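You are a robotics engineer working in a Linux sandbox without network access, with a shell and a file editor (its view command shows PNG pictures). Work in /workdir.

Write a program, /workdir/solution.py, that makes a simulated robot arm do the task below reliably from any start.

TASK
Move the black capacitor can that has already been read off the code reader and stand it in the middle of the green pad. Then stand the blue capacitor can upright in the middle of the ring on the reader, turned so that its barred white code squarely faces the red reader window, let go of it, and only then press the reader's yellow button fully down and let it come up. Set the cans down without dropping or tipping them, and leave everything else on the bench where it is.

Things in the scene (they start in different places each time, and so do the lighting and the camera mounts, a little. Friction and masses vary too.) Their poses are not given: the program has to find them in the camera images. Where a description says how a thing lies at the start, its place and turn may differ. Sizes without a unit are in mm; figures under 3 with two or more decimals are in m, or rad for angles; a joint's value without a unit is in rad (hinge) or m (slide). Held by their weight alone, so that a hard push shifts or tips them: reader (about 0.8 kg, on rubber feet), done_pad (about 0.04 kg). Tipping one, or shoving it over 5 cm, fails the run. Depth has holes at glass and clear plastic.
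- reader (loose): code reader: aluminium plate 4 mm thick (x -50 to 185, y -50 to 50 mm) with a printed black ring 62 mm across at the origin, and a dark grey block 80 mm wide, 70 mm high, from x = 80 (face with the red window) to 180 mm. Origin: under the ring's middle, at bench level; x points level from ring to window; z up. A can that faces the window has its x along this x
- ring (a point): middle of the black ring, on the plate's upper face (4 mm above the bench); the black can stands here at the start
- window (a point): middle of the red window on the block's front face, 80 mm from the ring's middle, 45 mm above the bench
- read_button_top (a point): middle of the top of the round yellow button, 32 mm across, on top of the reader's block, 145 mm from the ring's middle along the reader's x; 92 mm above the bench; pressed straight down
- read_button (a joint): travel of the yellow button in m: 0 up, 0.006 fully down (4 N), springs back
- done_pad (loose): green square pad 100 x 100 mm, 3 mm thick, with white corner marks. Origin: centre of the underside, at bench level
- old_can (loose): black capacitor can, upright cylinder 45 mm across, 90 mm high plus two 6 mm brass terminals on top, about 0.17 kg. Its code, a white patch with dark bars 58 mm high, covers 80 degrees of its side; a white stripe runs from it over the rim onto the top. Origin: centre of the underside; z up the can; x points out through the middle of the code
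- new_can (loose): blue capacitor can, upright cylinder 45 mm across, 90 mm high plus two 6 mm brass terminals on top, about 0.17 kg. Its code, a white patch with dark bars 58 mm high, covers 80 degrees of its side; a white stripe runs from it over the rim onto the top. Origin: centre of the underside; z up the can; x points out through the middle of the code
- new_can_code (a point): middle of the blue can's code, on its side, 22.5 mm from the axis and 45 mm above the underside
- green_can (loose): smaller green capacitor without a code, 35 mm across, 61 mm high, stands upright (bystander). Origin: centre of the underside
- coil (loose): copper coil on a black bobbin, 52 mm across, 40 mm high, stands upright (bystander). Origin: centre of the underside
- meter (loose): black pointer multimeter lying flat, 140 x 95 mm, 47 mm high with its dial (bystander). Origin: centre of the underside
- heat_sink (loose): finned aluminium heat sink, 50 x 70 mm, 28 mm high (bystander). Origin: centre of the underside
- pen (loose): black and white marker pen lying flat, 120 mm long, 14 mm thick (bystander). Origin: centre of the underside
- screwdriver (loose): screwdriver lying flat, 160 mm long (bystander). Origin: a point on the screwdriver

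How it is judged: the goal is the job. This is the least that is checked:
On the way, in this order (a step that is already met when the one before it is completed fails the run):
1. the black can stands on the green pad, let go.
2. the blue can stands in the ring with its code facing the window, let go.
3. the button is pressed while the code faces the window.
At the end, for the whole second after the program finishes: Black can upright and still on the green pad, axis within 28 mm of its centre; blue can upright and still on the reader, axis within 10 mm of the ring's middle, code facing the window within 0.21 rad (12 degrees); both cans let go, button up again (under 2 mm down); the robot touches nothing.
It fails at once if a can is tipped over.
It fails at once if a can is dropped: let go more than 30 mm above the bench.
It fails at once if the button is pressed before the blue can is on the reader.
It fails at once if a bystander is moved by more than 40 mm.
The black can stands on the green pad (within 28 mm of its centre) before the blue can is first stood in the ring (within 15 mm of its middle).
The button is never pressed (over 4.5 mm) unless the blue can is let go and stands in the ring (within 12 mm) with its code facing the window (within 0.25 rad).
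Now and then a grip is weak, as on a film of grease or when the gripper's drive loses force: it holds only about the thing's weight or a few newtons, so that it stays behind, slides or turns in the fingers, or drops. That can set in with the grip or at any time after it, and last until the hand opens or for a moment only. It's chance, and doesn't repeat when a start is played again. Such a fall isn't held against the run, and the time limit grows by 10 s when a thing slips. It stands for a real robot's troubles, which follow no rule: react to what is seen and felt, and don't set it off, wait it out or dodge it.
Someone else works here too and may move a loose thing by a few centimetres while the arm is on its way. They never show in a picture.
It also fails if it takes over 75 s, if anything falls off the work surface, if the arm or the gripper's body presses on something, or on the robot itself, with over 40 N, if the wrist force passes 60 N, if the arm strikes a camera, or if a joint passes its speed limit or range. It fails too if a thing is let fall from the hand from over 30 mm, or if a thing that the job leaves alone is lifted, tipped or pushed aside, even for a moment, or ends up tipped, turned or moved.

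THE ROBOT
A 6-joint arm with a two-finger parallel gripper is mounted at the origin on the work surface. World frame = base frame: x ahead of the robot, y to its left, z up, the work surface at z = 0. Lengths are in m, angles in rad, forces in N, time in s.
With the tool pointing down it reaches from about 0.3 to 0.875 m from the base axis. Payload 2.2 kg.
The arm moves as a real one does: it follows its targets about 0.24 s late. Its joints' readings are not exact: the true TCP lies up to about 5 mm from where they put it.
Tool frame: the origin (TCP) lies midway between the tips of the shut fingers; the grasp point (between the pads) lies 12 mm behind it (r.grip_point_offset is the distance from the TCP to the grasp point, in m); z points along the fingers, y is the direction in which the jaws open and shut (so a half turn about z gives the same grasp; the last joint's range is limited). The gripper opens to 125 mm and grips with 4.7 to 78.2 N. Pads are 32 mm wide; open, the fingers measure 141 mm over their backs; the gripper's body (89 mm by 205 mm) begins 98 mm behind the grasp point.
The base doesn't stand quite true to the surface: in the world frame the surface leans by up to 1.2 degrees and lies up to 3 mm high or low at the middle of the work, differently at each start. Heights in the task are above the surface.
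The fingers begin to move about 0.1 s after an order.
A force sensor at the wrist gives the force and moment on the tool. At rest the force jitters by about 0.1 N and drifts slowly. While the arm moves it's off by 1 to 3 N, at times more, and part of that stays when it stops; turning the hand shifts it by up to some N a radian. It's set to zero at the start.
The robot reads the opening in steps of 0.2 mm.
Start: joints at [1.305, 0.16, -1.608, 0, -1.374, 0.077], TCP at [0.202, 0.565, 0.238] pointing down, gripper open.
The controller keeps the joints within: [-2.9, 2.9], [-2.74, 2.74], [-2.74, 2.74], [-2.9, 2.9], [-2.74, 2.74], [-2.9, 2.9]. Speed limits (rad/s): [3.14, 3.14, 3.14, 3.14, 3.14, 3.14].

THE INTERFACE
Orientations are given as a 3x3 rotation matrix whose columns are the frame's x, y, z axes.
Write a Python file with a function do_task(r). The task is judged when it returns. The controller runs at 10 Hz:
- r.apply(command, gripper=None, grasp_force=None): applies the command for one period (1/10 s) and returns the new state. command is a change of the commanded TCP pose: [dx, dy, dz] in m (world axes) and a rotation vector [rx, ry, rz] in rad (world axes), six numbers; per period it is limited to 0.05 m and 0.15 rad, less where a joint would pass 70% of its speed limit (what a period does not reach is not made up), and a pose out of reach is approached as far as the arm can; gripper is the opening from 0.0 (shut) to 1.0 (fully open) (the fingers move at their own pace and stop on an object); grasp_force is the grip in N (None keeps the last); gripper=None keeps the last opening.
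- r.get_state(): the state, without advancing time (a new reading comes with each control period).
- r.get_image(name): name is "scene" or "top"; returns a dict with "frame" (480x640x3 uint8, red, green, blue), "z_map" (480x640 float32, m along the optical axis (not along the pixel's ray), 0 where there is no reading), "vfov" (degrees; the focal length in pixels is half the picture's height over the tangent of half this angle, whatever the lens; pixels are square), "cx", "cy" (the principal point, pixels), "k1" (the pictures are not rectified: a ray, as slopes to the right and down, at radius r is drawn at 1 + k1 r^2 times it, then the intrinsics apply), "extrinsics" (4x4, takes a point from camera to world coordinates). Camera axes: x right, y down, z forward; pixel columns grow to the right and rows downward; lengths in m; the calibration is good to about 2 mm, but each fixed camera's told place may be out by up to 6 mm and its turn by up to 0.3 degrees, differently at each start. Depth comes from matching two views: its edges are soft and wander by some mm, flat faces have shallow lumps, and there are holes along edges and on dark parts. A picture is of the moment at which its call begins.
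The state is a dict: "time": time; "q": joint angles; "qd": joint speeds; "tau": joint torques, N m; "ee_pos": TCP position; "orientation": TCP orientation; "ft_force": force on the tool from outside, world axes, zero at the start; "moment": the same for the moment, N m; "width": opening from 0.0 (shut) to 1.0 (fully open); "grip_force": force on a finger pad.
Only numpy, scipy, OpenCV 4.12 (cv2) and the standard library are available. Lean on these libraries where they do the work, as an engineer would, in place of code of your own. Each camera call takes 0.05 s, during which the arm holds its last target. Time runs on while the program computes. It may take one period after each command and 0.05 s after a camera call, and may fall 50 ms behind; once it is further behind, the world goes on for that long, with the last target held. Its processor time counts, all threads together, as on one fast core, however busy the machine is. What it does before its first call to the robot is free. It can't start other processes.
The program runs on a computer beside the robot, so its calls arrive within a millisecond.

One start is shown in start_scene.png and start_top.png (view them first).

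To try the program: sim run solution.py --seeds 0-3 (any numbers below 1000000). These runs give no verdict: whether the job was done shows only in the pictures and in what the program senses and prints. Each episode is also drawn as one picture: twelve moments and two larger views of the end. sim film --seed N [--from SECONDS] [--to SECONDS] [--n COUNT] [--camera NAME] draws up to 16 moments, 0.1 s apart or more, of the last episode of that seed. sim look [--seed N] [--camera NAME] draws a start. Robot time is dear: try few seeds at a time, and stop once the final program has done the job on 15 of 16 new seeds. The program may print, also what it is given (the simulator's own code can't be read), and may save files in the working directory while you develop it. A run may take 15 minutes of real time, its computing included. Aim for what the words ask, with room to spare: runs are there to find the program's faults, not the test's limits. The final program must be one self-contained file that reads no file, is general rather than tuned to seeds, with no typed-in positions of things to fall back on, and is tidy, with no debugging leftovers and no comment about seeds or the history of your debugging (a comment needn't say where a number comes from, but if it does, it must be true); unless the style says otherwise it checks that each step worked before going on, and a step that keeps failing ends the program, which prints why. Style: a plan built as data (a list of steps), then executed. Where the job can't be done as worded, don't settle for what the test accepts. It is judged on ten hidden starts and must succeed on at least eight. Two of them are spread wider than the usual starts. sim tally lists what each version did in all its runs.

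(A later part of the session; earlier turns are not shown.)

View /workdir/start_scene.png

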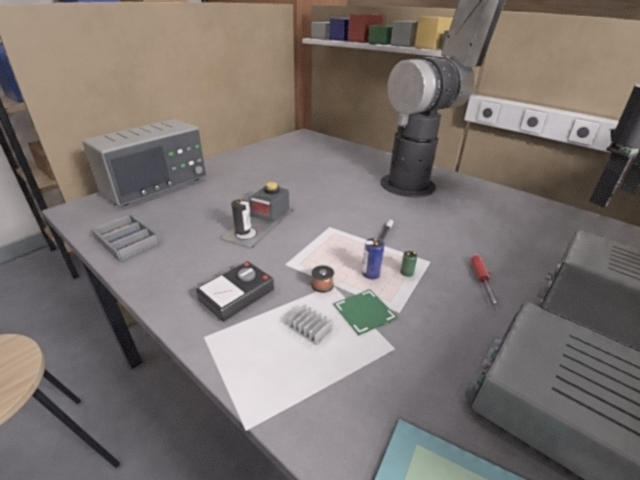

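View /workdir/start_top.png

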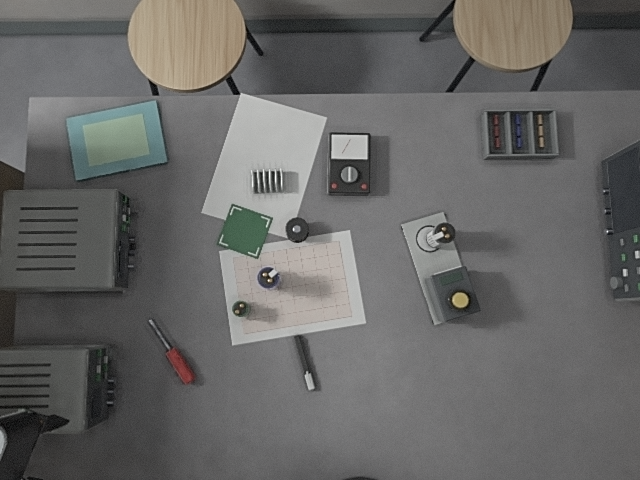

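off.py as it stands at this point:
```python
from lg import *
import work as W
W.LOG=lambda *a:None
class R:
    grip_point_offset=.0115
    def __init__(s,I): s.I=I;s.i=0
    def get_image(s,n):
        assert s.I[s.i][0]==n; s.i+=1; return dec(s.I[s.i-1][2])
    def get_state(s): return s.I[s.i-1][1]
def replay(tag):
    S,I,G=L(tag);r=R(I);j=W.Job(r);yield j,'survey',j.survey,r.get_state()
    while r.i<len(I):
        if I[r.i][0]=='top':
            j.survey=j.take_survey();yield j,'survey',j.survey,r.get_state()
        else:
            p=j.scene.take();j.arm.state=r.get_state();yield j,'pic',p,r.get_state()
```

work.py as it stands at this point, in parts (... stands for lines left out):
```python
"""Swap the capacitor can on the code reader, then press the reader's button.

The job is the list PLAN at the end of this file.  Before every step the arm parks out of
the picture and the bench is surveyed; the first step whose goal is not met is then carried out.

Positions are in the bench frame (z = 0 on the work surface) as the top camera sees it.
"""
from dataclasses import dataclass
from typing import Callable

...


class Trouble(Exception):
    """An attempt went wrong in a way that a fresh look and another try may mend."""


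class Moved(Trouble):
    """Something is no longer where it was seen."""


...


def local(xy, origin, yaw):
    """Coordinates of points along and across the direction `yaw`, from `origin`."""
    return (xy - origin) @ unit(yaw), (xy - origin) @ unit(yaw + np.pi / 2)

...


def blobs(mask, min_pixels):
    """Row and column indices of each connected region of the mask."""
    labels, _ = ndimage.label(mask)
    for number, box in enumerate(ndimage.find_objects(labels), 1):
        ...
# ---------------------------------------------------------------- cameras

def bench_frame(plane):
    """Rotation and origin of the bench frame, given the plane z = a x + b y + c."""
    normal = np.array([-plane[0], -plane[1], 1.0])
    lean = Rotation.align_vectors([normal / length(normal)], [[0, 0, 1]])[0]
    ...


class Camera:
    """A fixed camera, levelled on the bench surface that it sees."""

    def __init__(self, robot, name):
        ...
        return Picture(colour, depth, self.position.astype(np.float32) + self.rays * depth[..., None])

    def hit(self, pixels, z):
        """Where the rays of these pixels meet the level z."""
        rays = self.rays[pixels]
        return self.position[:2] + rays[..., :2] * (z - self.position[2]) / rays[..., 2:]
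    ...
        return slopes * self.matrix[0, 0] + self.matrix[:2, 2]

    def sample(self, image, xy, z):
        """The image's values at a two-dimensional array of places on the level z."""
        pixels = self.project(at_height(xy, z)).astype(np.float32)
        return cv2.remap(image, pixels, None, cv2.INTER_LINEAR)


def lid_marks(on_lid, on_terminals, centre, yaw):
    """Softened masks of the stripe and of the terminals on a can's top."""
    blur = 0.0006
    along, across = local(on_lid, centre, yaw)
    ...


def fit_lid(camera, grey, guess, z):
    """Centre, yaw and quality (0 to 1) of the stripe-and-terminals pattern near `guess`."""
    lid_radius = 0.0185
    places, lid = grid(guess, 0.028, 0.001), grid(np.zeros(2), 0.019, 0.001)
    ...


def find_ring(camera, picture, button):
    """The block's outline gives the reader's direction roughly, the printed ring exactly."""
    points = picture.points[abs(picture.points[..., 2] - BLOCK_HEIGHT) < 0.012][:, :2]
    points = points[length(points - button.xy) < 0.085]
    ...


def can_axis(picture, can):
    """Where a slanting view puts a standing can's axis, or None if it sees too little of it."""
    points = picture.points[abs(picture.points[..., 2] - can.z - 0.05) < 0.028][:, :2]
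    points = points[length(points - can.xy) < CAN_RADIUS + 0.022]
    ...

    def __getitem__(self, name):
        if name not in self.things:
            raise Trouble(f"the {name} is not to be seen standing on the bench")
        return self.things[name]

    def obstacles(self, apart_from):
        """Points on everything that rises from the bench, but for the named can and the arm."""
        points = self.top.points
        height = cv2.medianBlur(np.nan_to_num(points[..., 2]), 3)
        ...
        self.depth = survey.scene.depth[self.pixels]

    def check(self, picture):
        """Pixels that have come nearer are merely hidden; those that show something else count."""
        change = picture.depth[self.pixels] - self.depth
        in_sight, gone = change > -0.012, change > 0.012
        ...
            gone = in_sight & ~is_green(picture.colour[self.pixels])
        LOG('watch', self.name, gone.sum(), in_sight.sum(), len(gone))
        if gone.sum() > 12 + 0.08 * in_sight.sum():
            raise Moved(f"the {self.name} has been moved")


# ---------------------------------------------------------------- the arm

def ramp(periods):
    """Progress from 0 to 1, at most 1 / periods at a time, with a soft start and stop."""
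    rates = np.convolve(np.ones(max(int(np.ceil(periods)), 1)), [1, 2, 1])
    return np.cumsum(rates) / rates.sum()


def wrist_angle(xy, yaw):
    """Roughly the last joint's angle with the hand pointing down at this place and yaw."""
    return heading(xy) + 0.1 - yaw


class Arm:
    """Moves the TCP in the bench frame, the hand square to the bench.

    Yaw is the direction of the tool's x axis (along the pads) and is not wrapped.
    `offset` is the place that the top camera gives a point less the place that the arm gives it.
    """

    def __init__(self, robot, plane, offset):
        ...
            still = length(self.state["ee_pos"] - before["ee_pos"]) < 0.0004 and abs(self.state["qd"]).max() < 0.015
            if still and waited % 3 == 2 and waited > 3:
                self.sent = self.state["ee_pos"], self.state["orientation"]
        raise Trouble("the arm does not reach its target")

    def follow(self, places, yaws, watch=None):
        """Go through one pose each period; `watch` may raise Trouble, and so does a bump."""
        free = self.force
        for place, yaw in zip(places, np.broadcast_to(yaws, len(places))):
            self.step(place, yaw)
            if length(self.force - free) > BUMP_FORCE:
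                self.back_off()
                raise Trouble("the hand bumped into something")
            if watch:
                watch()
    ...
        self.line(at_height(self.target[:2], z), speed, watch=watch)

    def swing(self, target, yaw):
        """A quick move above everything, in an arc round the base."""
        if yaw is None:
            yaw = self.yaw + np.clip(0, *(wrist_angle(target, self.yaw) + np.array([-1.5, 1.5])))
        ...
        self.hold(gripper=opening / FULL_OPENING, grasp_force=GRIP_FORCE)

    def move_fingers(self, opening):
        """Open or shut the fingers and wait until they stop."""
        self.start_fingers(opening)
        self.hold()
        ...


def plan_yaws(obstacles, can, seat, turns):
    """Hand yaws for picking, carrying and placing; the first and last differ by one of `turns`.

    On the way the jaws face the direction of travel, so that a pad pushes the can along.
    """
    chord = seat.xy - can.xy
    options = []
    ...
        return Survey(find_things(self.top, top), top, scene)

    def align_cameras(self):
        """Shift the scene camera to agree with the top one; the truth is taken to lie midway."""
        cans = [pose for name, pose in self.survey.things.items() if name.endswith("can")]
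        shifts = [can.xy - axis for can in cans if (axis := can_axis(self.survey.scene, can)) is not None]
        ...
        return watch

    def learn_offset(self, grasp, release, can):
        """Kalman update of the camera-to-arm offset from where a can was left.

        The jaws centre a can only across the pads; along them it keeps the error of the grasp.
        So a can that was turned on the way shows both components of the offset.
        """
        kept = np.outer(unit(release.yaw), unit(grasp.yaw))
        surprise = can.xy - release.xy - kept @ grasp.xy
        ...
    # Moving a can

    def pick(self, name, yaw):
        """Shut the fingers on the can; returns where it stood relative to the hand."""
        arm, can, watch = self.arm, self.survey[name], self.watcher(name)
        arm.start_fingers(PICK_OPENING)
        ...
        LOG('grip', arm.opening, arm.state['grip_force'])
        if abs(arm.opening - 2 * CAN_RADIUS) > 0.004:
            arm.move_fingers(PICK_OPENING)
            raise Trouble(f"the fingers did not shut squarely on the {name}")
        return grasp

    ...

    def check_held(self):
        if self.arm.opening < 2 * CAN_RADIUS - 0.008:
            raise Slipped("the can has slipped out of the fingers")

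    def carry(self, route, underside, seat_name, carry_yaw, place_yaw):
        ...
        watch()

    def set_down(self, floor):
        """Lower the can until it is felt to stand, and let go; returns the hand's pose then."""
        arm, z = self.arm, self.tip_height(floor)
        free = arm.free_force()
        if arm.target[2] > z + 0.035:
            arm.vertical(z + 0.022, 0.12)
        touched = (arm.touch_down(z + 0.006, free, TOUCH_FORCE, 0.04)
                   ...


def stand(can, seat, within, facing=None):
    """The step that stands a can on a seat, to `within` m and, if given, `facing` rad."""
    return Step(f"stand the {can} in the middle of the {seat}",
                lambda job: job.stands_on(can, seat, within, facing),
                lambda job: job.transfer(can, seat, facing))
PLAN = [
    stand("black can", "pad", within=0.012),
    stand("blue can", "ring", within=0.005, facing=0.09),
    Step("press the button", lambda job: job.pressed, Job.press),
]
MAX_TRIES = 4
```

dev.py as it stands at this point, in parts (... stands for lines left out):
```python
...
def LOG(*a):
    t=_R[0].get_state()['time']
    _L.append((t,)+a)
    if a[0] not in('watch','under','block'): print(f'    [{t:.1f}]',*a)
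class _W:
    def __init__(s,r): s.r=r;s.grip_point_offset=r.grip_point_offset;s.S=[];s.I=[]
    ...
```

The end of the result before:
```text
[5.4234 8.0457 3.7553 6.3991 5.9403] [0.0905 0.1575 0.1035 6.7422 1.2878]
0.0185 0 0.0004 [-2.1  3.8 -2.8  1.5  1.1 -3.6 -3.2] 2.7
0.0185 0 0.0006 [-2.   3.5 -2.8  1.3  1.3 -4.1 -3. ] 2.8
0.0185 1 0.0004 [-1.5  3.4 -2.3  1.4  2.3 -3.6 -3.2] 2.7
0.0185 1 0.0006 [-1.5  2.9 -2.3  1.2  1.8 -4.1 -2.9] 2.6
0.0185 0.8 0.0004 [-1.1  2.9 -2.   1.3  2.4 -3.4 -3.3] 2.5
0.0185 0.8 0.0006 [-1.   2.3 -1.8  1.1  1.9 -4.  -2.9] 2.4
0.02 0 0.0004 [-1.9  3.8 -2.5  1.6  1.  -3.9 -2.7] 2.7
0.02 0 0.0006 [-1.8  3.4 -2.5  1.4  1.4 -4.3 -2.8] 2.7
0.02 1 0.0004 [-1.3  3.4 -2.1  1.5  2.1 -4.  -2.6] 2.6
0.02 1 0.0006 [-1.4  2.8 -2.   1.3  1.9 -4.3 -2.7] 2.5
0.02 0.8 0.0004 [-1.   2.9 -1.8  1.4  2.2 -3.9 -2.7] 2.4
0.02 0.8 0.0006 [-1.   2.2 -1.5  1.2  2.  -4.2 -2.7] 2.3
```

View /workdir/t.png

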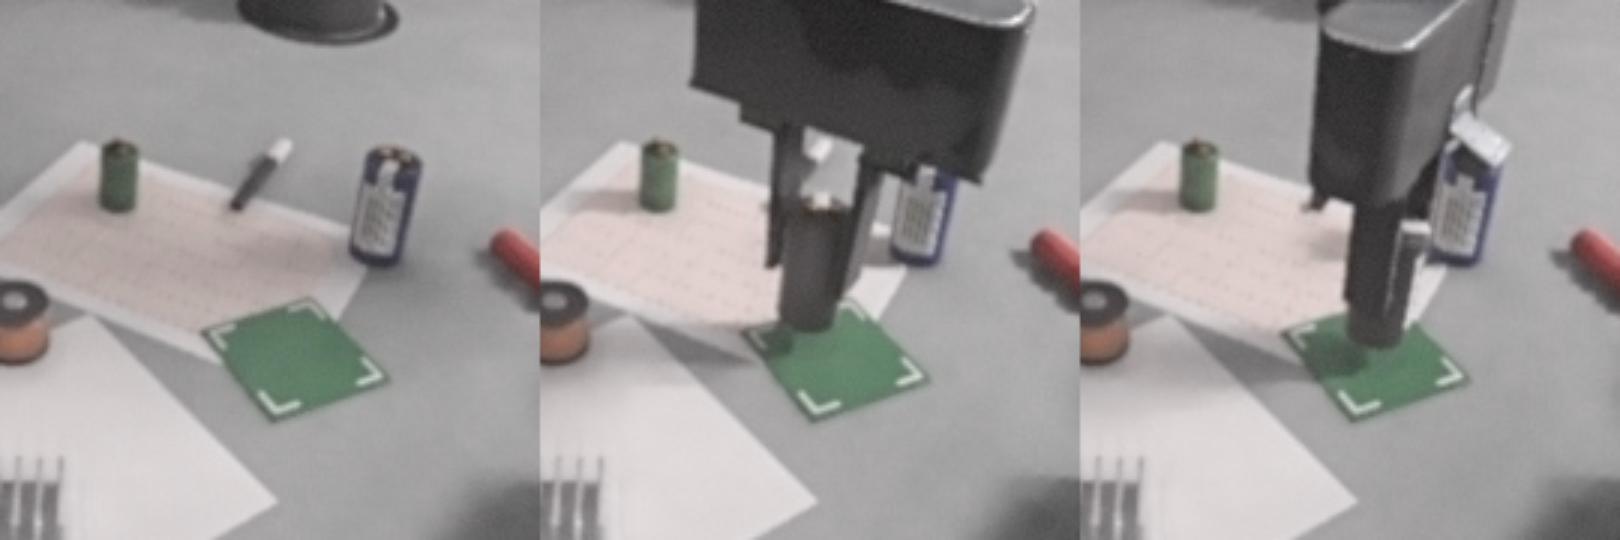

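```bash
cd /workdir; cat > work.py <<'E'
"""Swap the capacitor can on the code reader, then press the reader's button.

The job is the list PLAN at the end of this file.  Between steps the arm parks out of the
picture and the top camera surveys the bench; the first step whose goal is not met is then
carried out, while the scene camera watches for a sliding can and for things being moved.

Positions are in the bench frame (z = 0 on the work surface) as the top camera sees it.
"""
from dataclasses import dataclass
from typing import Callable

import cv2
import numpy as np
from scipy import ndimage, optimize, spatial, special
from scipy.spatial.transform import Rotation

cv2.setNumThreads(1)

# The things (m)
CAN_RADIUS, CAN_HEIGHT = 0.0225, 0.090
STRIPE_START, STRIPE_HALF_WIDTH = 0.005, 0.0054
TERMINAL_OFFSET, TERMINAL_RADIUS, TERMINAL_RISE = 0.008, 0.0038, 0.005
PLATE_HEIGHT, RING_RADIUS = 0.004, 0.030
BLOCK_FRONT, BLOCK_BACK, BLOCK_HALF_WIDTH, BLOCK_HEIGHT = 0.080, 0.180, 0.040, 0.070
BUTTON_DISTANCE, BUTTON_HEIGHT, BUTTON_RADIUS, BUTTON_TRAVEL = 0.145, 0.092, 0.016, 0.006
PAD_SIDE, PAD_HEIGHT = 0.100, 0.003

# The hand and its moves (m, rad, s, N)
FULL_OPENING, PICK_OPENING, RELEASE_OPENING = 0.125, 0.088, 0.070
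FINGER_HALF_WIDTH, FINGER_THICKNESS = 0.016, 0.008
GRIP_HEIGHT, GRIP_FORCE = 0.050, 20.0  # just above the can's centre of mass
CARRY_CLEARANCE, CARRY_STRIDE, HOVER_HEIGHT = 0.022, 0.028, 0.140
PARKING = [np.array([0.19, 0.46, 0.21]), np.array([0.19, -0.42, 0.21])]  # out of the top camera's way
WRIST_RANGE, PERIOD = 2.6, 0.1
BUMP_FORCE, TOUCH_FORCE, PRESS_FORCE = 10.0, 3.5, 7.5

# The part of the bench that is searched, and the cell size of its height map (m)
AREA_LOW, AREA_HIGH, CELL = np.array([0.15, -0.55]), np.array([0.92, 0.60]), 0.005


class Trouble(Exception):
    """An attempt went wrong in a way that a fresh look and another try may mend."""


class Moved(Trouble):
    """Something is no longer where it was seen."""


class Blocked(Trouble):
    """Something has come into the can's way."""

    def __init__(self, points):
        super().__init__("something has come into the can's way")
        self.points = points


class Slipped(Trouble):
    """The can has slid down in the fingers, or out of them."""


def unit(angle):
    return np.array([np.cos(angle), np.sin(angle)])


def heading(vector):
    return np.arctan2(vector[1], vector[0])


def wrap(angle):
    return (angle + np.pi) % (2 * np.pi) - np.pi


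def length(vectors):
    return np.linalg.norm(vectors, axis=-1)


def local(xy, origin, yaw):
    """Coordinates of points along and across the direction `yaw`, from `origin`."""
    return (xy - origin) @ unit(yaw), (xy - origin) @ unit(yaw + np.pi / 2)


def at_height(xy, z):
    xy = np.asarray(xy, float)
    return np.concatenate([xy, np.full(xy.shape[:-1] + (1,), z)], axis=-1)


def grid(centre, half, step):
    ticks = np.arange(-half, half + step / 2, step)
    return centre + np.stack(np.meshgrid(ticks, ticks), -1)


def in_area(points):
    x, y = points[..., 0], points[..., 1]
    return (x > AREA_LOW[0]) & (x < AREA_HIGH[0]) & (y > AREA_LOW[1]) & (y < AREA_HIGH[1])


def grown(mask, pixels):
    return cv2.dilate(mask.astype(np.uint8), np.ones((2 * pixels + 1,) * 2)) > 0


def blobs(mask, min_pixels):
    """Row and column indices of each connected region of the mask."""
    labels, _ = ndimage.label(mask)
    for number, box in enumerate(ndimage.find_objects(labels), 1):
        rows, columns = np.nonzero(labels[box] == number)
        if len(rows) >= min_pixels:
            yield rows + box[0].start, columns + box[1].start


# ---------------------------------------------------------------- cameras

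def bench_frame(plane):
    """Rotation and origin of the bench frame, given the plane z = a x + b y + c."""
    normal = np.array([-plane[0], -plane[1], 1.0])
    lean = Rotation.align_vectors([normal / length(normal)], [[0, 0, 1]])[0]
    return lean.as_matrix(), np.array([0, 0, plane[2]])


@dataclass
class Picture:
    colour: np.ndarray
    depth: np.ndarray   # NaN where there is no reading
    points: np.ndarray  # per pixel, in the bench frame


class Camera:
    """A fixed camera, levelled on the bench surface that it sees."""

    def __init__(self, robot, name):
        self.robot, self.name = robot, name
        image = robot.get_image(name)
        rows, columns = image["z_map"].shape
        focal = rows / 2 / np.tan(np.radians(image["vfov"]) / 2)
        self.matrix = np.array([[focal, 0, image["cx"]], [0, focal, image["cy"]], [0, 0, 1]])
        self.distortion = np.array([image["k1"], 0, 0, 0])
        pixels = np.stack(np.meshgrid(np.arange(columns), np.arange(rows)), -1).astype(np.float32)
        slopes = cv2.undistortPoints(pixels.reshape(-1, 1, 2), self.matrix, self.distortion)
        rotation, position = image["extrinsics"][:3, :3], image["extrinsics"][:3, 3]
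        rays = at_height(slopes.reshape(rows, columns, 2), 1.0) @ rotation.T
        self.plane = self._fit_plane(position + rays[::4, ::4] * image["z_map"][::4, ::4, None])
        lean, origin = bench_frame(self.plane)
        self.rotation, self.position = lean.T @ rotation, lean.T @ (position - origin)
        self.rays = (rays @ lean).astype(np.float32)

    @staticmethod
    def _fit_plane(points):
        points = points[in_area(points) & (abs(points[..., 2]) < 0.025)]
        terms = at_height(points[:, :2], 1.0)
        keep = np.ones(len(points), bool)
        for _ in range(6):
            plane = np.linalg.lstsq(terms[keep], points[keep, 2], rcond=None)[0]
            misfit = abs(points[:, 2] - terms @ plane)
            keep = misfit < 3.5 * np.median(misfit)
        return plane

    def take(self, frames=1):
        images = [self.robot.get_image(self.name) for _ in range(frames)]
        colour = sum(image["frame"].astype(np.float32) for image in images) / frames
        readings = sum((image["z_map"] > 0).astype(np.float32) for image in images)
        depth = sum(image["z_map"] for image in images) / np.where(readings > 0, readings, np.nan)
        return Picture(colour, depth, self.position.astype(np.float32) + self.rays * depth[..., None])

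    def hit(self, pixels, z):
        """Where the rays of these pixels meet the level z."""
        rays = self.rays[pixels]
        return self.position[:2] + rays[..., :2] * (z - self.position[2]) / rays[..., 2:]

    def project(self, points):
        seen = (points - self.position) @ self.rotation
        slopes = seen[..., :2] / seen[..., 2:]
        slopes = slopes * (1 + self.distortion[0] * (slopes ** 2).sum(-1, keepdims=True))
        return slopes * self.matrix[0, 0] + self.matrix[:2, 2]

    def window(self, point, half):
        """The pixels within `half` rows and columns of a point's image."""
        column, row = np.maximum(self.project(point).astype(int), half)
        return np.s_[row - half:row + half + 1, column - half:column + half + 1]

    def sample(self, image, xy, z):
        """The image's values at a two-dimensional array of places on the level z."""
        pixels = self.project(at_height(xy, z)).astype(np.float32)
        return cv2.remap(image, pixels, None, cv2.INTER_LINEAR)


# ---------------------------------------------------------------- finding things

@dataclass
class Pose:
    xy: np.ndarray
    z: float  # of a can's underside, of the face on which a can is to stand, of the button's top
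    yaw: float = 0.0


def lid_marks(on_lid, on_terminals, centre, yaw):
    """Softened masks of the stripe and of the terminals on a can's top."""
    blur = 0.0006
    along, across = local(on_lid, centre, yaw)
    stripe = special.expit((along - STRIPE_START) / blur) * special.expit((STRIPE_HALF_WIDTH - abs(across)) / blur)
    along, across = local(on_terminals, centre, yaw)
    return stripe, special.expit((TERMINAL_RADIUS - np.hypot(along, abs(across) - TERMINAL_OFFSET)) / blur)


def fit_lid(camera, grey, guess, z):
    """Centre, yaw and quality (0 to 1) of the stripe-and-terminals pattern near `guess`."""
    lid_radius = 0.019
    places, lid = grid(guess, 0.028, 0.001), grid(np.zeros(2), lid_radius, 0.001)
    patch = camera.sample(grey, places, z)
    disc = (length(lid) < lid_radius).astype(np.float32)
    matches = []
    for yaw in np.radians(np.arange(0, 360, 15)):
        stripe, terminals = lid_marks(lid, lid, np.zeros(2), yaw)
        template = (stripe + 0.7 * terminals).astype(np.float32)
        scores = cv2.matchTemplate(patch, template, cv2.TM_CCOEFF_NORMED, mask=disc)
        _, score, _, (column, row) = cv2.minMaxLoc(np.nan_to_num(scores, posinf=0))
        matches.append((score, *places[row + len(lid) // 2, column + len(lid) // 2], yaw))
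    start = np.array(max(matches)[1:])

    window = camera.window(at_height(start[:2], z), 15)
    inside = length(camera.hit(window, z) - start[:2]) < lid_radius
    if inside.sum() < 100:
        return guess, 0.0, 0.0
    on_lid, on_terminals = camera.hit(window, z)[inside], camera.hit(window, z + TERMINAL_RISE)[inside]
    values = grey[window][inside]

    def misfit(pose):
        stripe, terminals = lid_marks(on_lid, on_terminals, pose[:2], pose[2])
        terms = np.column_stack([stripe, terminals, np.ones(len(values))])
        _, brass, ground = np.linalg.lstsq(terms, values, rcond=None)[0]
        without_glints = np.where(terminals > stripe, np.minimum(values, ground + 0.8 * brass), values)
        return terms @ np.linalg.lstsq(terms, without_glints, rcond=None)[0] - without_glints

    fit = optimize.least_squares(misfit, start, x_scale=[0.001, 0.001, 0.1], max_nfev=15)
    return fit.x[:2], wrap(fit.x[2]), 1 - fit.fun.var() / values.var()


def find_cans(camera, picture, things):
    """The standing cans by name, given the other things that have been found."""
    grey, height = picture.colour.mean(-1), picture.points[..., 2]
    tall = in_area(picture.points) & (abs(height - CAN_HEIGHT - 0.006) < 0.016)
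    tall = cv2.morphologyEx(tall.astype(np.uint8), cv2.MORPH_CLOSE, np.ones((3, 3)))
    cans = []
    for pixels in blobs(tall, 60):
        places = camera.hit(pixels, CAN_HEIGHT)
        guess = places.mean(0)
        near = [name for name, thing in things.items() if length(guess - thing.xy) < 0.055]
        if length(places - guess).max() > 2 * CAN_RADIUS or "button" in near:
            continue
        z = things[near[0]].z if near else 0.0
        xy, yaw, quality = fit_lid(camera, grey, guess, z + CAN_HEIGHT)
        if quality > 0.65:
            rim = xy + 0.020 * unit(yaw + np.linspace(0.6, 2 * np.pi - 0.6, 40)).T
            red, green, blue = np.median(camera.sample(picture.colour, rim[None], z + CAN_HEIGHT)[0], axis=0)
            cans.append((2 * blue / (red + green), Pose(xy, z, yaw)))
    cans.sort(key=lambda can: can[0])
    if len(cans) == 2:
        return {"black can": cans[0][1], "blue can": cans[1][1]}
    return {"blue can" if blueness > 1.12 else "black can": pose for blueness, pose in cans}


def find_button(camera, picture):
    red, green, blue = np.moveaxis(picture.colour, -1, 0)
    yellow = (np.minimum(red, green) > 1.25 * blue + 5) & in_area(picture.points)
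    yellow &= abs(picture.points[..., 2] - BUTTON_HEIGHT) < 0.02
    for pixels in blobs(yellow, 80):
        places = camera.hit(pixels, BUTTON_HEIGHT)[red[pixels] > 0.6 * np.percentile(red[pixels], 75)]
        centre, radius = cv2.minEnclosingCircle(places.astype(np.float32) * 1000)
        if abs(radius / 1000 - BUTTON_RADIUS) < 0.005 and len(places) > 100:
            return Pose(np.array(centre) / 1000, BUTTON_HEIGHT)
    return None


def on_block(xy, ring, margin=0.0):
    along, across = local(xy, ring.xy, ring.yaw)
    return (along > BLOCK_FRONT - margin) & (along < BLOCK_BACK + margin) & (abs(across) < BLOCK_HALF_WIDTH + margin)


def find_ring(camera, picture, button):
    """The block's outline gives the reader's direction roughly, the printed ring exactly."""
    if button is None:
        return None
    points = picture.points[abs(picture.points[..., 2] - BLOCK_HEIGHT) < 0.012][:, :2]
    points = points[length(points - button.xy) < 0.085]
    rough = max((Pose(button.xy - BUTTON_DISTANCE * unit(yaw), PLATE_HEIGHT, yaw)
                 for yaw in np.radians(np.arange(0, 360, 2))), key=lambda ring: on_block(points, ring).sum())
    grey = picture.colour.mean(-1)
    spokes = unit(np.linspace(0, 2 * np.pi, 48, endpoint=False)).T

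    def darkest_circle(centres):
        inner, line, outer = (camera.sample(grey, centres[:, None] + (RING_RADIUS + step) * spokes, PLATE_HEIGHT)
                              for step in (-0.004, 0, 0.004))
        contrast = np.clip(1 - line / (np.minimum(inner, outer) + 10), 0, 1).mean(1)
        return centres[contrast.argmax()], contrast.max()

    centres = grid(rough.xy, 0.024, 0.0015).reshape(-1, 2)
    xy, _ = darkest_circle(centres[abs(length(centres - button.xy) - BUTTON_DISTANCE) < 0.004])
    xy, contrast = darkest_circle(grid(xy, 0.002, 0.0004).reshape(-1, 2))
    LOG('ring', contrast)
    return Pose(xy, PLATE_HEIGHT, heading(button.xy - xy)) if contrast > 0.14 else None


def is_green(colour):
    return colour[..., 1] > 1.13 * (colour[..., 0] + colour[..., 2]) / 2 + 2


def find_pad(camera, picture):
    green = is_green(cv2.blur(picture.colour, (3, 3))) & in_area(picture.points) & (picture.points[..., 2] < 0.012)
    for pixels in blobs(green, 300):
        centre, sides, _ = cv2.minAreaRect(camera.hit(pixels, PAD_HEIGHT).astype(np.float32) * 1000)
        if np.allclose(np.array(sides) / 1000, PAD_SIDE, atol=0.014):
            return Pose(np.array(centre) / 1000, PAD_HEIGHT)
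    return None


def find_things(camera, picture):
    button = find_button(camera, picture)
    things = {"ring": find_ring(camera, picture, button), "pad": find_pad(camera, picture), "button": button}
    things = {name: pose for name, pose in things.items() if pose}
    return things | find_cans(camera, picture, things)


def can_axis(picture, can):
    """Where a slanting view puts a standing can's axis, or None if it sees too little of it."""
    points = picture.points[abs(picture.points[..., 2] - can.z - 0.05) < 0.028][:, :2]
    points = points[length(points - can.xy) < CAN_RADIUS + 0.022]
    if len(points) < 80:
        return None
    return optimize.least_squares(lambda xy: length(points - xy) - CAN_RADIUS, can.xy,
                                  loss="cauchy", f_scale=0.002).x


# ---------------------------------------------------------------- surveying and watching

@dataclass
class Survey:
    things: dict
    top: Picture
    scene: Picture

    def __getitem__(self, name):
        if name not in self.things:
            raise Trouble(f"the {name} is not to be seen" + " standing upright" * name.endswith("can"))
        return self.things[name]

    def obstacles(self, apart_from):
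        """Points on everything that rises from the bench, but for the named can and the arm."""
        points = self.top.points
        height = cv2.medianBlur(np.nan_to_num(points[..., 2]), 3)
        own = (length(points[..., :2] - self[apart_from].xy) < CAN_RADIUS + 0.003) & (height > 0.03)
        return points[in_area(points) & (height > 0.010) & ~grown(own | (height > 0.125), 3)]

    def button_rise(self):
        """The measured height of the button's middle."""
        return np.median(self.top.points[length(self.top.points[..., :2] - self["button"].xy) < 0.012][:, 2])


class Watch:
    """Tells from the scene camera whether a thing still is where it was in a reference picture."""

    def __init__(self, name, pose, reference):
        self.name, self.reference = "reader" if name == "ring" else name, reference
        xy, height = reference.points[..., :2], reference.points[..., 2]
        if name == "pad":
            mask = (length(xy - pose.xy) < 0.08) & (height < 0.012) & is_green(reference.colour)
        else:
            mask = on_block(xy, pose, 0.008) if name == "ring" else length(xy - pose.xy) < CAN_RADIUS + 0.008
            mask &= (height > 0.02) & (height < 0.11)
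        self.mask = ~grown(~mask, 1)

    def check(self, picture):
        """Pixels that have come nearer are merely hidden; those that show something else count."""
        change = picture.depth - self.reference.depth
        in_sight = self.mask & (change > -0.012)
        if self.name == "pad":
            in_sight &= ~grown(change < -0.015, 3)
            now, before = picture.colour[in_sight], self.reference.colour[in_sight]
            gone = ~is_green(now) & (now[:, 0] > before[:, 0])
        else:
            gone = change[in_sight] > 0.012
        LOG('watch', self.name, gone.sum(), len(gone))
        if gone.sum() > 14 + 0.07 * len(gone):
            raise Moved(f"the {self.name} has been moved")


def hangs_low(camera, picture, underside):
    """Whether the held can's wall is seen to reach well below where its underside should be."""
    points = picture.points[camera.window(underside, 25)]
    along, across = local(points[..., :2], underside[:2], heading(camera.position - underside))
    rise = points[..., 2] - underside[2]
    in_front = (abs(across) < 0.011) & (abs(along - CAN_RADIUS) < 0.014)
    above = in_front & (rise > 0.008) & (rise < 0.026)
    if above.sum() < 15:
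        return False
    wall = in_front & (abs(along - np.median(along[above])) < 0.005)
    below = wall & (rise > -0.015) & (rise < -0.006)
    LOG('under', below.sum(), (wall & above).sum())
    return below.sum() > max(6, 0.25 * (wall & above).sum())


def in_the_way(picture, path):
    """The points seen in the space that a can with its underside on `path` will pass through."""
    height = picture.points[..., 2]
    edges = cv2.morphologyEx(np.nan_to_num(picture.depth), cv2.MORPH_GRADIENT, np.ones((3, 3))) > 0.018
    points = picture.points[in_area(picture.points) & (height > 0.018) & (height < 0.10) & ~edges]
    distance, index = spatial.KDTree(path[:, :2]).query(points[:, :2], distance_upper_bound=CAN_RADIUS + 0.010)
    near = np.isfinite(distance)
    return points[near][points[near, 2] > path[index[near], 2] - 0.006]


# ---------------------------------------------------------------- the arm

def ramp(periods):
    """Progress from 0 to 1, at most 1 / periods at a time, with a soft start and stop."""
    rates = np.convolve(np.ones(max(int(np.ceil(periods)), 1)), [1, 2, 1])
    return np.cumsum(rates) / rates.sum()


def wrist_angle(xy, yaw):
    """Roughly the last joint's angle with the hand pointing down at this place and yaw."""
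    return heading(xy) + 0.1 - yaw


class Arm:
    """Moves the TCP in the bench frame, the hand square to the bench.

    Yaw is the direction of the tool's x axis (along the pads) and is not wrapped.
    `offset` is the place that the top camera gives a point less the place that the arm gives it.
    """

    def __init__(self, robot, plane, offset):
        self.robot, self.offset = robot, offset
        self.lean, self.origin = bench_frame(plane)
        self.state = robot.get_state()
        self.sent = self.state["ee_pos"], self.state["orientation"]
        self.target = self.position
        self.yaw = self.state["q"][0] - self.state["q"][5]

    @property
    def position(self):
        return self.lean.T @ (self.state["ee_pos"] - self.origin) + at_height(self.offset, 0)

    @property
    def opening(self):
        return self.state["width"] * FULL_OPENING

    @property
    def force(self):
        return self.lean.T @ self.state["ft_force"]

    def step(self, target, yaw, **gripper):
        position = self.lean @ (target - at_height(self.offset, 0)) + self.origin
        orientation = self.lean @ Rotation.from_euler("xz", [np.pi, yaw]).as_matrix()
        turn = Rotation.from_matrix(orientation @ self.sent[1].T).as_rotvec()
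        self.state = self.robot.apply(np.concatenate([position - self.sent[0], turn]), **gripper)
        self.sent, self.target, self.yaw = (position, orientation), np.array(target), yaw

    def hold(self, periods=1, **gripper):
        for _ in range(periods):
            self.step(self.target, self.yaw, **gripper)

    def step_to_height(self, z):
        self.step(at_height(self.target[:2], z), self.yaw)

    def settle(self, tolerance=0.0012, make_up=False):
        """Wait for the arm to arrive; in free space, `make_up` what it comes to rest short by."""
        for waited in range(30 if make_up else 10):
            turn = Rotation.from_matrix(self.sent[1] @ self.state["orientation"].T).magnitude()
            if length(self.position - self.target) < tolerance and turn < 8 * tolerance:
                return
            before = self.position
            self.hold()
            still = length(self.position - before) < 0.0004 and abs(self.state["qd"]).max() < 0.015
            if make_up and still and waited % 3 == 2 and waited > 3:
                self.sent = self.state["ee_pos"], self.state["orientation"]
        if length(self.position - self.target) > 0.006:
            raise Trouble("the arm does not reach its target")

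    def follow(self, places, yaws, watch=None):
        """Go through one pose each period; `watch` may raise Trouble, and so does a bump."""
        free = self.force
        for place, yaw in zip(places, np.broadcast_to(yaws, len(places))):
            self.step(place, yaw)
            push, lead = self.force - free, self.target - self.position
            if length(push) > BUMP_FORCE:
                if push @ lead < 0:
                    self.step(self.target - lead * min(1, 0.049 / length(lead)), yaw)
                raise Trouble("the hand bumped into something")
            if watch:
                watch()

    def line(self, target, speed, yaw=None, watch=None):
        shift, turn = target - self.target, 0 if yaw is None else yaw - self.yaw
        if length(shift) > 0.0005 or abs(turn) > 0.002:
            progress = ramp(max(length(shift) / speed, abs(turn) / 1.45) / PERIOD)
            self.follow(self.target + np.outer(progress, shift), self.yaw + progress * turn, watch)

    def vertical(self, z, speed, watch=None):
        self.line(at_height(self.target[:2], z), speed, watch=watch)

    def rise(self):
        """Straight up, clear of everything on the bench."""
        start, rest = self.target[2], HOVER_HEIGHT - self.target[2]
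        if rest > 0.001:
            for z in start + rest * np.append(ramp(rest / 0.025), 1):
                self.step_to_height(z)

    def swing(self, target, yaw=None):
        """A quick move above everything, in an arc round the base."""
        if yaw is None:
            yaw = self.yaw + np.clip(0, *(wrist_angle(target, self.yaw) + np.array([-1.5, 1.5])))
        start, end = (np.array([length(p[:2]), heading(p), p[2], w])
                      for p, w in ((self.target, self.yaw), (target, yaw)))
        out, around, up, turn = end - start
        distance = length([out, around * max(start[0], end[0]), up])
        progress = ramp(max(distance / 0.48, abs(turn) / 1.4, abs(turn - around) / 1.9) / PERIOD)
        radius, bearing, z, yaws = (start + np.outer(progress, end - start)).T
        for place, yaw in zip(np.column_stack([(radius * unit(bearing)).T, z]), yaws):
            self.step(place, yaw)

    def feel_down(self, stages, force):
        """Creep down by (lowest height, speed) stages until pushed up by `force`.

        Returns whether that happened, and the heights and forces met on the way.
        """
        first = self.force[2]
        self.hold()
        free = (first + self.force[2]) / 2
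        heights = [self.target[2]]
        for lowest, speed in stages:
            heights.extend(np.arange(heights[-1], lowest, -speed * PERIOD)[1:])
        felt = []
        for z in heights[1:] + heights[-1:] * 3:
            self.step_to_height(z)
            felt.append((self.position[2], self.force[2] - free))
            if felt[-1][1] > force:
                break
        return felt[-1][1] > force, np.array(felt)

    def start_fingers(self, opening):
        self.hold(gripper=opening / FULL_OPENING, grasp_force=GRIP_FORCE)

    def move_fingers(self, opening):
        """Open or shut the fingers and wait until they stop."""
        self.start_fingers(opening)
        self.hold()
        for _ in range(15):
            before = self.opening
            self.hold()
            if abs(self.opening - before) < 0.0005 or abs(self.opening - opening) < 0.002:
                return


# ---------------------------------------------------------------- planning a carry

def distances_along(path):
    return np.concatenate([[0], np.cumsum(length(np.diff(path, axis=0)))])


def plan_route(obstacles, start, end):
    """Places for the can's underside: round tall things where there is room, else over them.

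    The can is kept low, so that it has not far to fall if it slides out of the fingers.
    """
    def cells(xy):
        index = np.clip(((xy - AREA_LOW) / CELL).astype(int), 0, np.array(heights.shape) - 1)
        return index[..., 0], index[..., 1]

    def tallest_within(radius):
        size = 2 * round(radius / CELL) + 1
        return cv2.dilate(heights, cv2.getStructuringElement(cv2.MORPH_ELLIPSE, (size, size)))[cells(curves)]

    heights = np.full(((AREA_HIGH - AREA_LOW) / CELL).astype(int), PLATE_HEIGHT, np.float32)
    np.maximum.at(heights, cells(obstacles[:, :2]), obstacles[:, 2])
    chord, t = end - start, np.linspace(0, 1, 80)
    bows = grid(np.zeros(2), 0.6, 0.06).reshape(-1, 2) @ [3 * t * (1 - t) ** 2, 3 * t ** 2 * (1 - t)]
    curves = start + t[:, None] * chord + bows[..., None] * np.array([-chord[1], chord[0]])
    near_ends = np.minimum(length(curves - start), length(curves - end)) < 0.04
    floors = np.where(near_ends, tallest_within(0.040), tallest_within(0.050))
    reach = length(curves)
    costs = (length(np.diff(curves, axis=1)).sum(1) + 3 * floors.max(1) + 10 * floors.mean(1)
             + 4 * tallest_within(0.075).mean(1) + 10 * np.maximum(np.maximum(0.33 - reach, reach - 0.80), 0).max(1))
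    curve, floor = curves[costs.argmin()], floors[costs.argmin()]
    covered = distances_along(curve)
    ramps = floor - 0.8 * np.maximum(abs(covered[:, None] - covered) - 0.015, 0)
    return np.column_stack([curve, ramps.max(1) + CARRY_CLEARANCE])


def finger_room(obstacles, place, yaw, opening):
    """Distance from the open fingers round a can at `place` to the nearest thing that reaches them."""
    along, across = local(obstacles[obstacles[:, 2] > place.z + GRIP_HEIGHT - 0.022, :2], place.xy, yaw)
    gaps = np.hypot(np.maximum(abs(along) - FINGER_HALF_WIDTH, 0),
                    np.maximum(abs(across) - opening / 2 - FINGER_THICKNESS, 0))
    return gaps.min(initial=1.0)


def plan_yaws(obstacles, can, seat, turns):
    """Hand yaws for picking, carrying and placing; the first and last differ by one of `turns`.

    On the way the jaws face the direction of travel, so that a pad pushes the can along.
    """
    obstacles = obstacles[np.minimum(length(obstacles[:, :2] - can.xy), length(obstacles[:, :2] - seat.xy)) < 0.09]
    chord = seat.xy - can.xy
    options = []
    for pick in heading(can.xy) + np.radians(np.arange(-180, 180, 7.5)):
        for place in pick + np.array(turns):
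            if max(abs(wrist_angle(can.xy, pick)), abs(wrist_angle(seat.xy, place))) > WRIST_RANGE:
                continue
            crowding = (max(0.025 - finger_room(obstacles, can, pick, PICK_OPENING), 0)
                        + max(0.020 - finger_room(obstacles, seat, place, RELEASE_OPENING), 0))
            facings = heading(chord) + np.pi * np.arange(-2.5, 3) if length(chord) > 0.08 else [pick]
            for carry in (np.clip(pick, facing - 0.25, facing + 0.25) for facing in facings):
                if max(abs(wrist_angle(end.xy, carry)) for end in (can, seat)) < WRIST_RANGE + 0.15:
                    turning = abs(carry - pick) + abs(place - carry) + 0.4 * (carry != pick)
                    cost = 300 * crowding + turning + 0.1 * abs(wrist_angle(can.xy, pick))
                    options.append((cost, pick, carry, place))
    if not options:
        raise Trouble("the wrist cannot turn the can that far")
    return min(options)[1:]


# ---------------------------------------------------------------- the job

class Job:
    def __init__(self, robot):
        self.top, self.scene = Camera(robot, "top"), Camera(robot, "scene")
        self.tip_rise = np.array([0, 0, GRIP_HEIGHT - robot.grip_point_offset])  # underside to TCP
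        self.survey = self.take_survey()
        self.arm = Arm(robot, (self.top.plane + self.scene.plane) / 2, self.align_cameras())
        self.offset_variance = 0.005 ** 2 * np.eye(2)
        self.placed, self.pressed = set(), False
        self.route = None

    # Looking

    def take_survey(self):
        top, scene = self.top.take(frames=2), self.scene.take(frames=2)
        return Survey(find_things(self.top, top), top, scene)

    def align_cameras(self):
        """Shift the scene camera to agree with the top one; the truth is taken to lie midway."""
        cans = [pose for name, pose in self.survey.things.items() if name.endswith("can")]
        shifts = [can.xy - axis for can in cans if (axis := can_axis(self.survey.scene, can)) is not None]
        shift = np.mean(shifts, axis=0) if shifts else np.zeros(2)
        self.scene.position[:2] += shift
        self.survey.scene.points[..., :2] += shift
        return shift / 2

    def look(self):
        """Park on the nearer side, or on the other one if parked already, and survey the bench."""
        arm = self.arm
        arm.rise()
        arm.swing(min((place for place in PARKING if length(place - arm.target) > 0.05),
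                      key=lambda place: length(place - arm.target)))
        arm.hold(2)
        self.survey = self.take_survey()

    def watcher(self, *names):
        """A function that raises Moved if one of these things has left its surveyed place."""
        watches = [Watch(name, self.survey[name], self.survey.scene) for name in names]

        def check():
            picture = self.scene.take()
            for watch in watches:
                watch.check(picture)
        return check

    def learn_offset(self, grasp, release, can):
        """Kalman update of the camera-to-arm offset from where a can was left.

        The jaws centre a can only across the pads; along them it keeps the error of the grasp.
        So a can that was turned on the way shows both components of the offset.
        """
        kept = np.outer(unit(release.yaw), unit(grasp.yaw))
        surprise = can.xy - release.xy - kept @ grasp.xy
        LOG('surprise', (surprise*1e3).round(1), 'offset', (self.arm.offset*1e3).round(1))
        if length(surprise) > 0.016:
            return
        effect, variance = np.eye(2) - kept, self.offset_variance
        gain = variance @ effect.T @ np.linalg.inv(effect @ variance @ effect.T + 0.0015 ** 2 * np.eye(2))
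        self.arm.offset = self.arm.offset + gain @ surprise
        self.arm.target = self.arm.target + at_height(gain @ surprise, 0)
        self.offset_variance = (np.eye(2) - gain @ effect) @ variance + 0.003 ** 2 * np.eye(2)

    # Moving a can

    @property
    def underside(self):
        """Where the held can's underside is, unless it has slid."""
        return self.arm.position - self.tip_rise

    def holding(self):
        return abs(self.arm.opening - 2 * CAN_RADIUS) < 0.004

    def feel_grip(self):
        if not self.holding():
            raise Slipped("the can has slipped out of the fingers")

    def see_grip(self):
        self.feel_grip()
        picture = self.scene.take()
        if hangs_low(self.scene, picture, self.underside):
            raise Slipped("the can has slid down in the fingers")
        return picture

    def pick(self, name, yaw):
        """Shut the fingers on the can; returns where it stood relative to the hand."""
        arm, can, watch = self.arm, self.survey[name], self.watcher(name)
        arm.start_fingers(PICK_OPENING)
        arm.swing(at_height(can.xy, HOVER_HEIGHT), yaw)
        arm.settle(0.003, make_up=True)
        watch()
        arm.vertical(can.z + self.tip_rise[2], 0.20, watch)
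        arm.settle()
        watch()
        grasp = Pose(can.xy - arm.position[:2], can.z, yaw)
        arm.move_fingers(0.0)
        if not self.holding():
            arm.move_fingers(PICK_OPENING)
            raise Trouble(f"the fingers did not shut squarely on the {name}")
        return grasp

    def traverse(self, path, watch):
        """Lead the can's underside along a path that begins close to it."""
        path = np.vstack([self.arm.target, path + self.tip_rise])
        covered = distances_along(path)
        stops = ramp(covered[-1] / CARRY_STRIDE) * covered[-1]
        self.arm.follow(np.column_stack([np.interp(stops, covered, axis) for axis in path.T]), self.arm.yaw, watch)

    def route_index(self):
        return length(self.route[:, :2] - self.arm.target[:2]).argmin()

    def find_seat_again(self, name):
        """The moved pad or ring, and a scene picture to watch it against, with the can still held."""
        self.arm.hold(3)
        scene, top = self.see_grip(), self.top.take()
        if name == "pad":
            seat = find_pad(self.top, top) or find_pad(self.scene, scene)
        else:
            seat = find_ring(self.top, top, find_button(self.top, top))
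        if seat is None:
            raise Trouble(f"the {name} has been moved and is hidden")
        return seat, scene

    def carry(self, obstacles, seat_name, carry_yaw, place_yaw):
        """Bring the held can above its seat, following the seat if that is moved."""
        arm, seat = self.arm, self.survey[seat_name]
        seat_watch = Watch(seat_name, seat, self.survey.scene)

        def watch():
            picture = self.see_grip()
            seat_watch.check(picture)
            points = in_the_way(picture, self.route[self.route_index():])
            points = points[length(points[:, :2] - self.underside[:2]) > 0.05]
            LOG('block', len(points))
            if len(points) > 25:
                raise Blocked(points)

        for _ in range(4):
            try:
                arm.vertical(self.route[0, 2] + self.tip_rise[2], 0.10, self.see_grip)
                arm.line(arm.target, 0.10, carry_yaw, self.feel_grip)
                self.traverse(self.route, watch)
                carry_yaw = place_yaw
                arm.line(arm.target, 0.10, place_yaw, self.feel_grip)
                arm.settle(0.002)
                watch()
                return
            except Blocked as blocked:
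                print(f"  {blocked}")
                obstacles = np.vstack([obstacles, blocked.points + [0, 0, 0.010]])
            except Moved as moved:
                print(f"  {moved}")
                old, (seat, reference) = seat, self.find_seat_again(seat_name)
                LOG('seat', (seat.xy-old.xy).round(4), np.degrees(wrap(seat.yaw-old.yaw)).round(1))
                seat_watch = Watch(seat_name, seat, reference)
                place_yaw += wrap(seat.yaw - old.yaw)
                if seat_name == "ring":
                    block = on_block(obstacles[:, :2], old, 0.012)
                    along, across = local(obstacles[block, :2], old.xy, old.yaw)
                    obstacles[block, :2] = (seat.xy + np.outer(along, unit(seat.yaw))
                                            + np.outer(across, unit(seat.yaw + np.pi / 2)))
            self.route = plan_route(obstacles, arm.target[:2], seat.xy)
        raise Trouble("the way to the seat keeps changing")

    def set_down(self, floor, trusted=True):
        """Lower the can until it is felt to stand, and let go; returns the hand's pose then.

        Unless the can's place in the fingers is `trusted`, the whole way down is felt out.
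        """
        arm, z = self.arm, floor + self.tip_rise[2]
        if trusted and arm.target[2] > z + 0.035:
            arm.vertical(z + CARRY_CLEARANCE, 0.10)
            arm.hold(2)
        touched, felt = arm.feel_down([(z + 0.005, 0.030 if trusted else 0.022), (z - 0.009, 0.012)], TOUCH_FORCE)
        LOG('touch', touched, round((arm.position[2]-z)*1e3,1), felt[-1,1].round(1))
        if touched:
            arm.step_to_height(arm.position[2] + 0.0005)
        arm.hold()
        release = Pose(arm.position[:2], floor, arm.yaw)
        arm.move_fingers(RELEASE_OPENING)
        return release

    def abandon(self, obstacles, slipped):
        """Stand a can that is still held on the nearest clear spot of its route."""
        arm, here = self.arm, self.route_index()
        arm.hold(3)
        if not self.holding():
            return
        clear = spatial.KDTree(obstacles[:, :2]).query(self.route[:, :2])[0] > CAN_RADIUS + 0.008
        if not slipped:
            clear &= length(self.route[:, :2] - self.route[-1, :2]) > 0.14
        clear[0] = True
        spot = min(np.flatnonzero(clear), key=lambda index: abs(index - here))
        if spot != here:
            way = self.route[np.linspace(here, spot, abs(spot - here) + 1).round().astype(int)]
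            if slipped:
                way[:, 2] = way[:, 2].max() + 0.025
            arm.vertical(way[0, 2] + self.tip_rise[2], 0.10, self.feel_grip)
            self.traverse(way, self.feel_grip)
            arm.settle(0.003)
        self.set_down(PLATE_HEIGHT, trusted=False)

    def transfer(self, name, seat_name, facing):
        """Move a can to a seat; one that need not face any way gets a quarter turn for learn_offset."""
        arm, can, seat = self.arm, self.survey[name], self.survey[seat_name]
        obstacles = self.survey.obstacles(apart_from=name)
        turn = wrap(seat.yaw - can.yaw)
        turns = [turn, turn - np.copysign(2 * np.pi, turn)] if facing else [np.pi / 2, -np.pi / 2]
        pick_yaw, carry_yaw, place_yaw = plan_yaws(obstacles, can, seat, turns)
        self.route = plan_route(obstacles, can.xy, seat.xy)
        LOG('plan', name, can.xy.round(3), seat.xy.round(3), np.round([pick_yaw, carry_yaw, place_yaw],2), (self.route[::9,2]*1e3).round().astype(int))
        self.placed.discard(name)
        grasp = self.pick(name, pick_yaw)
        try:
            arm.vertical(PLATE_HEIGHT + CARRY_CLEARANCE + self.tip_rise[2], 0.10, self.feel_grip)
            arm.settle(0.003)
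            self.see_grip()
            self.carry(obstacles, seat_name, carry_yaw, place_yaw)
            release = self.set_down(seat.z)
        except Trouble as trouble:
            LOG('abandon', trouble, self.underside.round(3))
            self.abandon(obstacles, isinstance(trouble, Slipped))
            raise
        self.look()
        if name in self.survey.things:
            self.learn_offset(grasp, release, self.survey[name])

    def stands_on(self, name, seat_name, within, facing):
        """Once a can has passed, it gets a little slack for the noise of later surveys."""
        can, seat = self.survey.things.get(name), self.survey.things.get(seat_name)
        if can is None or seat is None:
            return False
        LOG('stands', name, (can.xy-seat.xy).round(4), np.degrees(wrap(can.yaw-seat.yaw)).round(1))
        slack = 1.25 if name in self.placed else 1.0
        if length(can.xy - seat.xy) > slack * within or (facing and abs(wrap(can.yaw - seat.yaw)) > slack * facing):
            return False
        self.placed.add(name)
        return True

    # The button

    def press(self):
        """Push the button to its hard stop with the shut fingers, and see it come up again."""
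        arm, button, rise = self.arm, self.survey["button"], self.survey.button_rise()
        watch = self.watcher("ring", "blue can")
        arm.start_fingers(0.0)
        arm.swing(at_height(button.xy, HOVER_HEIGHT))
        arm.settle(0.004, make_up=True)
        watch()
        arm.vertical(button.z + 0.012, 0.10)
        arm.settle(0.002)
        watch()
        stopped, felt = arm.feel_down([(button.z - BUTTON_TRAVEL - 0.012, 0.012)], PRESS_FORCE)
        arm.hold()
        arm.step_to_height(arm.position[2] + 0.004)
        arm.hold()
        above_stop = felt[:, 0] - felt[-1, 0]
        spring = felt[(above_stop > 0.0007) & (above_stop < 0.004), 1]
        LOG('press', stopped, felt[-1].round(4), spring.round(1))
        if not stopped or len(spring) == 0 or spring.mean() < 1.2:
            raise Trouble("the button's spring and stop were not felt")
        self.look()
        LOG('rise', rise, self.survey.button_rise())
        if self.survey.button_rise() < rise - 0.004:
            raise Trouble("the button has not come up")
        self.pressed = True


# ---------------------------------------------------------------- the plan

@dataclass
class Step:
    goal: str
    met: Callable[[Job], bool]
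    act: Callable[[Job], None]


def stand(can, seat, within, facing=None):
    """The step that stands a can on a seat, to `within` m and, if given, `facing` rad."""
    return Step(f"stand the {can} in the middle of the {seat}",
                lambda job: job.stands_on(can, seat, within, facing),
                lambda job: job.transfer(can, seat, facing))


PLAN = [
    stand("black can", "pad", within=0.012),
    stand("blue can", "ring", within=0.0055, facing=0.09),
    Step("press the button", lambda job: job.pressed, Job.press),
]
MAX_TRIES = 5


def do_task(r):
    job = Job(r)
    tries, last_trouble = {step.goal: 0 for step in PLAN}, None
    while step := next((step for step in PLAN if not step.met(job)), None):
        if tries[step.goal] == MAX_TRIES:
            print(f"Giving up: could not {step.goal} in {MAX_TRIES} tries; {last_trouble or 'it is still off'}.")
            return
        tries[step.goal] += 1
        print(f"{r.get_state()['time']:.1f} s: {step.goal}")
        try:
            last_trouble = step.act(job)
        except Trouble as trouble:
            print(f"  {trouble}")
            last_trouble = trouble
            job.look()
    print(f"{r.get_state()['time']:.1f} s: done")
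E
sed -i "s/not in('watch','under','block')/not in('watch','under','block','ring')/" harness.txt
cat > o2.py <<'E'
from off import *
import time
out=[]
W.LOG=lambda *a:out.append(a)
for tag in('64387','6585','14347','16464','31099','59624'):
    u=[];o=[];w=[]
    for j,kind,p,st in replay(tag):
        if kind=='survey':
            wt=W.Watch('pad',p['pad'],p.scene);a=W.find_pad(j.scene,p.scene);print(tag,list(p.things),a and ((a.xy-p['pad'].xy)*1e3).round(1));continue
        out.clear();t=time.process_time()
        if j.arm.position[2]<.125 and st['width']>.1:
            r=W.hangs_low(j.scene,p,j.underside+([0,0,.022] if st['width']>.5 else 0))
            if st['width']<.5 or j.arm.position[2]<.047: (o if st['width']>.5 else u).append(('!' if r else '')+('%d/%d'%out[0][1:] if out else '-'))
        try: wt.check(p)
        except W.Moved:
            a=W.find_pad(j.scene,p);print('  moved',a and (a.xy-j.survey['pad'].xy)*1e3)
        w.append('%d'%out[-1][2]);W.in_the_way(p,np.random.rand(80,3));dt=time.process_time()-t
    print(' held',*u);print(' standing',*o);print(' pad',*w,dt)
E
OMP_NUM_THREADS=1 python3 o2.py
```

```text
64387 ['ring', 'pad', 'button', 'black can', 'blue can'] [2.3 0.5]
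64387 ['ring', 'pad', 'button', 'black can', 'blue can'] None
64387 ['ring', 'pad', 'button', 'black can', 'blue can'] None
64387 ['ring', 'pad', 'button', 'black can', 'blue can'] None
 held 0/53 0/53 0/56 0/54 0/54 0/56 0/65 0/55 0/61 0/57 0/59 0/60 0/58 0/53 0/52 0/57 0/63 0/63 0/70 0/63 0/62 0/70 0/59 0/63 0/62 0/57 0/57 0/59 0/59 0/58 0/60 0/51 0/62 0/53 0/50
 standing !25/53 !30/62
 pad 0 0 0 0 0 0 0 0 0 0 0 0 0 0 0 0 0 0 0 0 0 0 0 0 0 0 0 0 0 0 0 0 0 0 0 0 0 0 0 0 0 0 0 0 0 0 0 0 0 0 0 0 0 0 0 0.011926755999999816
6585 ['ring', 'pad', 'button', 'black can', 'blue can'] [2.1 4. ]
6585 ['ring', 'pad', 'button', 'blue can'] [1.8 3.5]
 held 1/44 0/45 0/44 0/45 0/51 0/48 0/52 0/51 0/52 0/54 0/58 0/57 0/56 0/51 0/61 0/67 0/55 0/64 0/70 0/75 0/76
 standing !24/44
 pad 0 0 0 0 0 0 0 0 0 0 0 0 0 0 0 0 0 0 0 0 0 0 0 0 0 0 0 0 0 0 0.011800734000000368
14347 ['ring', 'pad', 'button', 'black can', 'blue can'] [4.6 0.2]
14347 ['ring', 'pad', 'button', 'black can', 'blue can'] [10.1  4.4]
14347 ['ring', 'pad', 'button', 'black can', 'blue can'] [11.6  4.6]
14347 ['ring', 'pad', 'button', 'black can', 'blue can'] [11.6  4.6]
14347 ['ring', 'pad', 'button', 'black can', 'blue can'] [10.5  4.4]
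 held 0/45 0/51 0/46 0/45 0/44 0/51 0/52 0/57 0/56 0/63 0/61 0/70 0/68 0/71 0/73 0/86 0/84 0/82 0/81 0/92 0/100 0/94 0/104 0/99 0/65 0/64 0/65 0/62 0/65 0/65 0/56 0/55 0/58 0/56 0/53 0/53 0/60 0/50 0/55 0/52 0/52 0/54 0/50 0/48 0/44 0/42 0/44 0/45 0/47 0/48
 standing !14/29 !30/67 !21/31
 pad 0 0 0 0 0 0 0 0 0 0 0 0 0 0 0 0 0 0 0 0 0 0 0 0 0 0 0 0 0 0 0 0 0 2 0 2 0 0 0 0 0 0 0 1 0 0 0 0 0 0 0 0 1 4 9 4 6 3 2 2 1 2 2 3 3 3 2 3 3 4 4 2 1 2 3 0 2 2 2 0.009848507000000062
16464 ['ring', 'pad', 'button', 'black can', 'blue can'] [3.4 3.6]
16464 ['ring', 'pad', 'button', 'black can', 'blue can'] None
16464 ['ring', 'pad', 'button', 'black can', 'blue can'] None
16464 ['ring', 'pad', 'button', 'black can', 'blue can'] None
16464 ['ring', 'pad', 'button', 'black can', 'blue can'] None
 held 0/50 0/50 0/52 0/53 0/56 0/58 0/63 0/56 0/52 0/59 0/56 0/64 0/52 0/58 0/61 0/60 0/68 0/68 0/75 0/71 0/69 0/69 0/68 0/67 0/64 0/63 0/62 0/65 0/64 0/59 0/59 0/61 0/64 0/64 0/58 0/60 0/66 0/62 0/66 0/60 0/64 0/60 0/56
 standing !26/57 !34/63 !32/63
 pad 0 0 0 0 0 0 0 0 0 0 0 0 0 0 0 0 0 0 0 0 0 0 0 0 0 0 0 0 0 0 0 0 0 0 0 0 0 0 0 0 0 0 0 0 0 0 0 0 0 0 0 0 0 0 0 0 0 0 0 0 0 0 0 0 0 0 0 0 0 0 0 1 0 0.011778250999999074
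31099 ['ring', 'pad', 'button', 'black can', 'blue can'] [2.9 3.5]
  moved [19.6841 -4.3629]
31099 ['ring', 'pad', 'button', 'blue can'] [3.3 3.6]
 held 0/32 0/38 0/38 0/42 0/42 0/46 0/50 0/51 0/53 0/56 0/58 0/54 0/59 0/58 0/74 0/68 0/72 0/72
 standing !22/28
 pad 0 0 0 0 0 0 0 0 0 0 0 0 0 0 0 0 1 0 0 0 0 0 0 0 0 0 246 0.019547816000001106
59624 ['ring', 'pad', 'button', 'black can', 'blue can'] [1.6 5.5]
  moved [-11.1588  26.5056]
  moved [-11.7535  26.5275]
  moved [-10.8525  26.7453]
  moved [-11.4747  26.6985]
  moved [-11.001   26.5801]
  moved [-11.2591  26.6962]
  moved [-11.158  26.505]
  moved [-11.1883  26.5626]
  moved [-11.158  26.505]
  moved [-11.1883  26.5626]
59624 ['ring', 'pad', 'button', 'blue can'] [2.7 3.5]
 held 0/36
 standing -
 pad 295 294 294 296 297 295 298 293 297 296 0.018072539000000276
```

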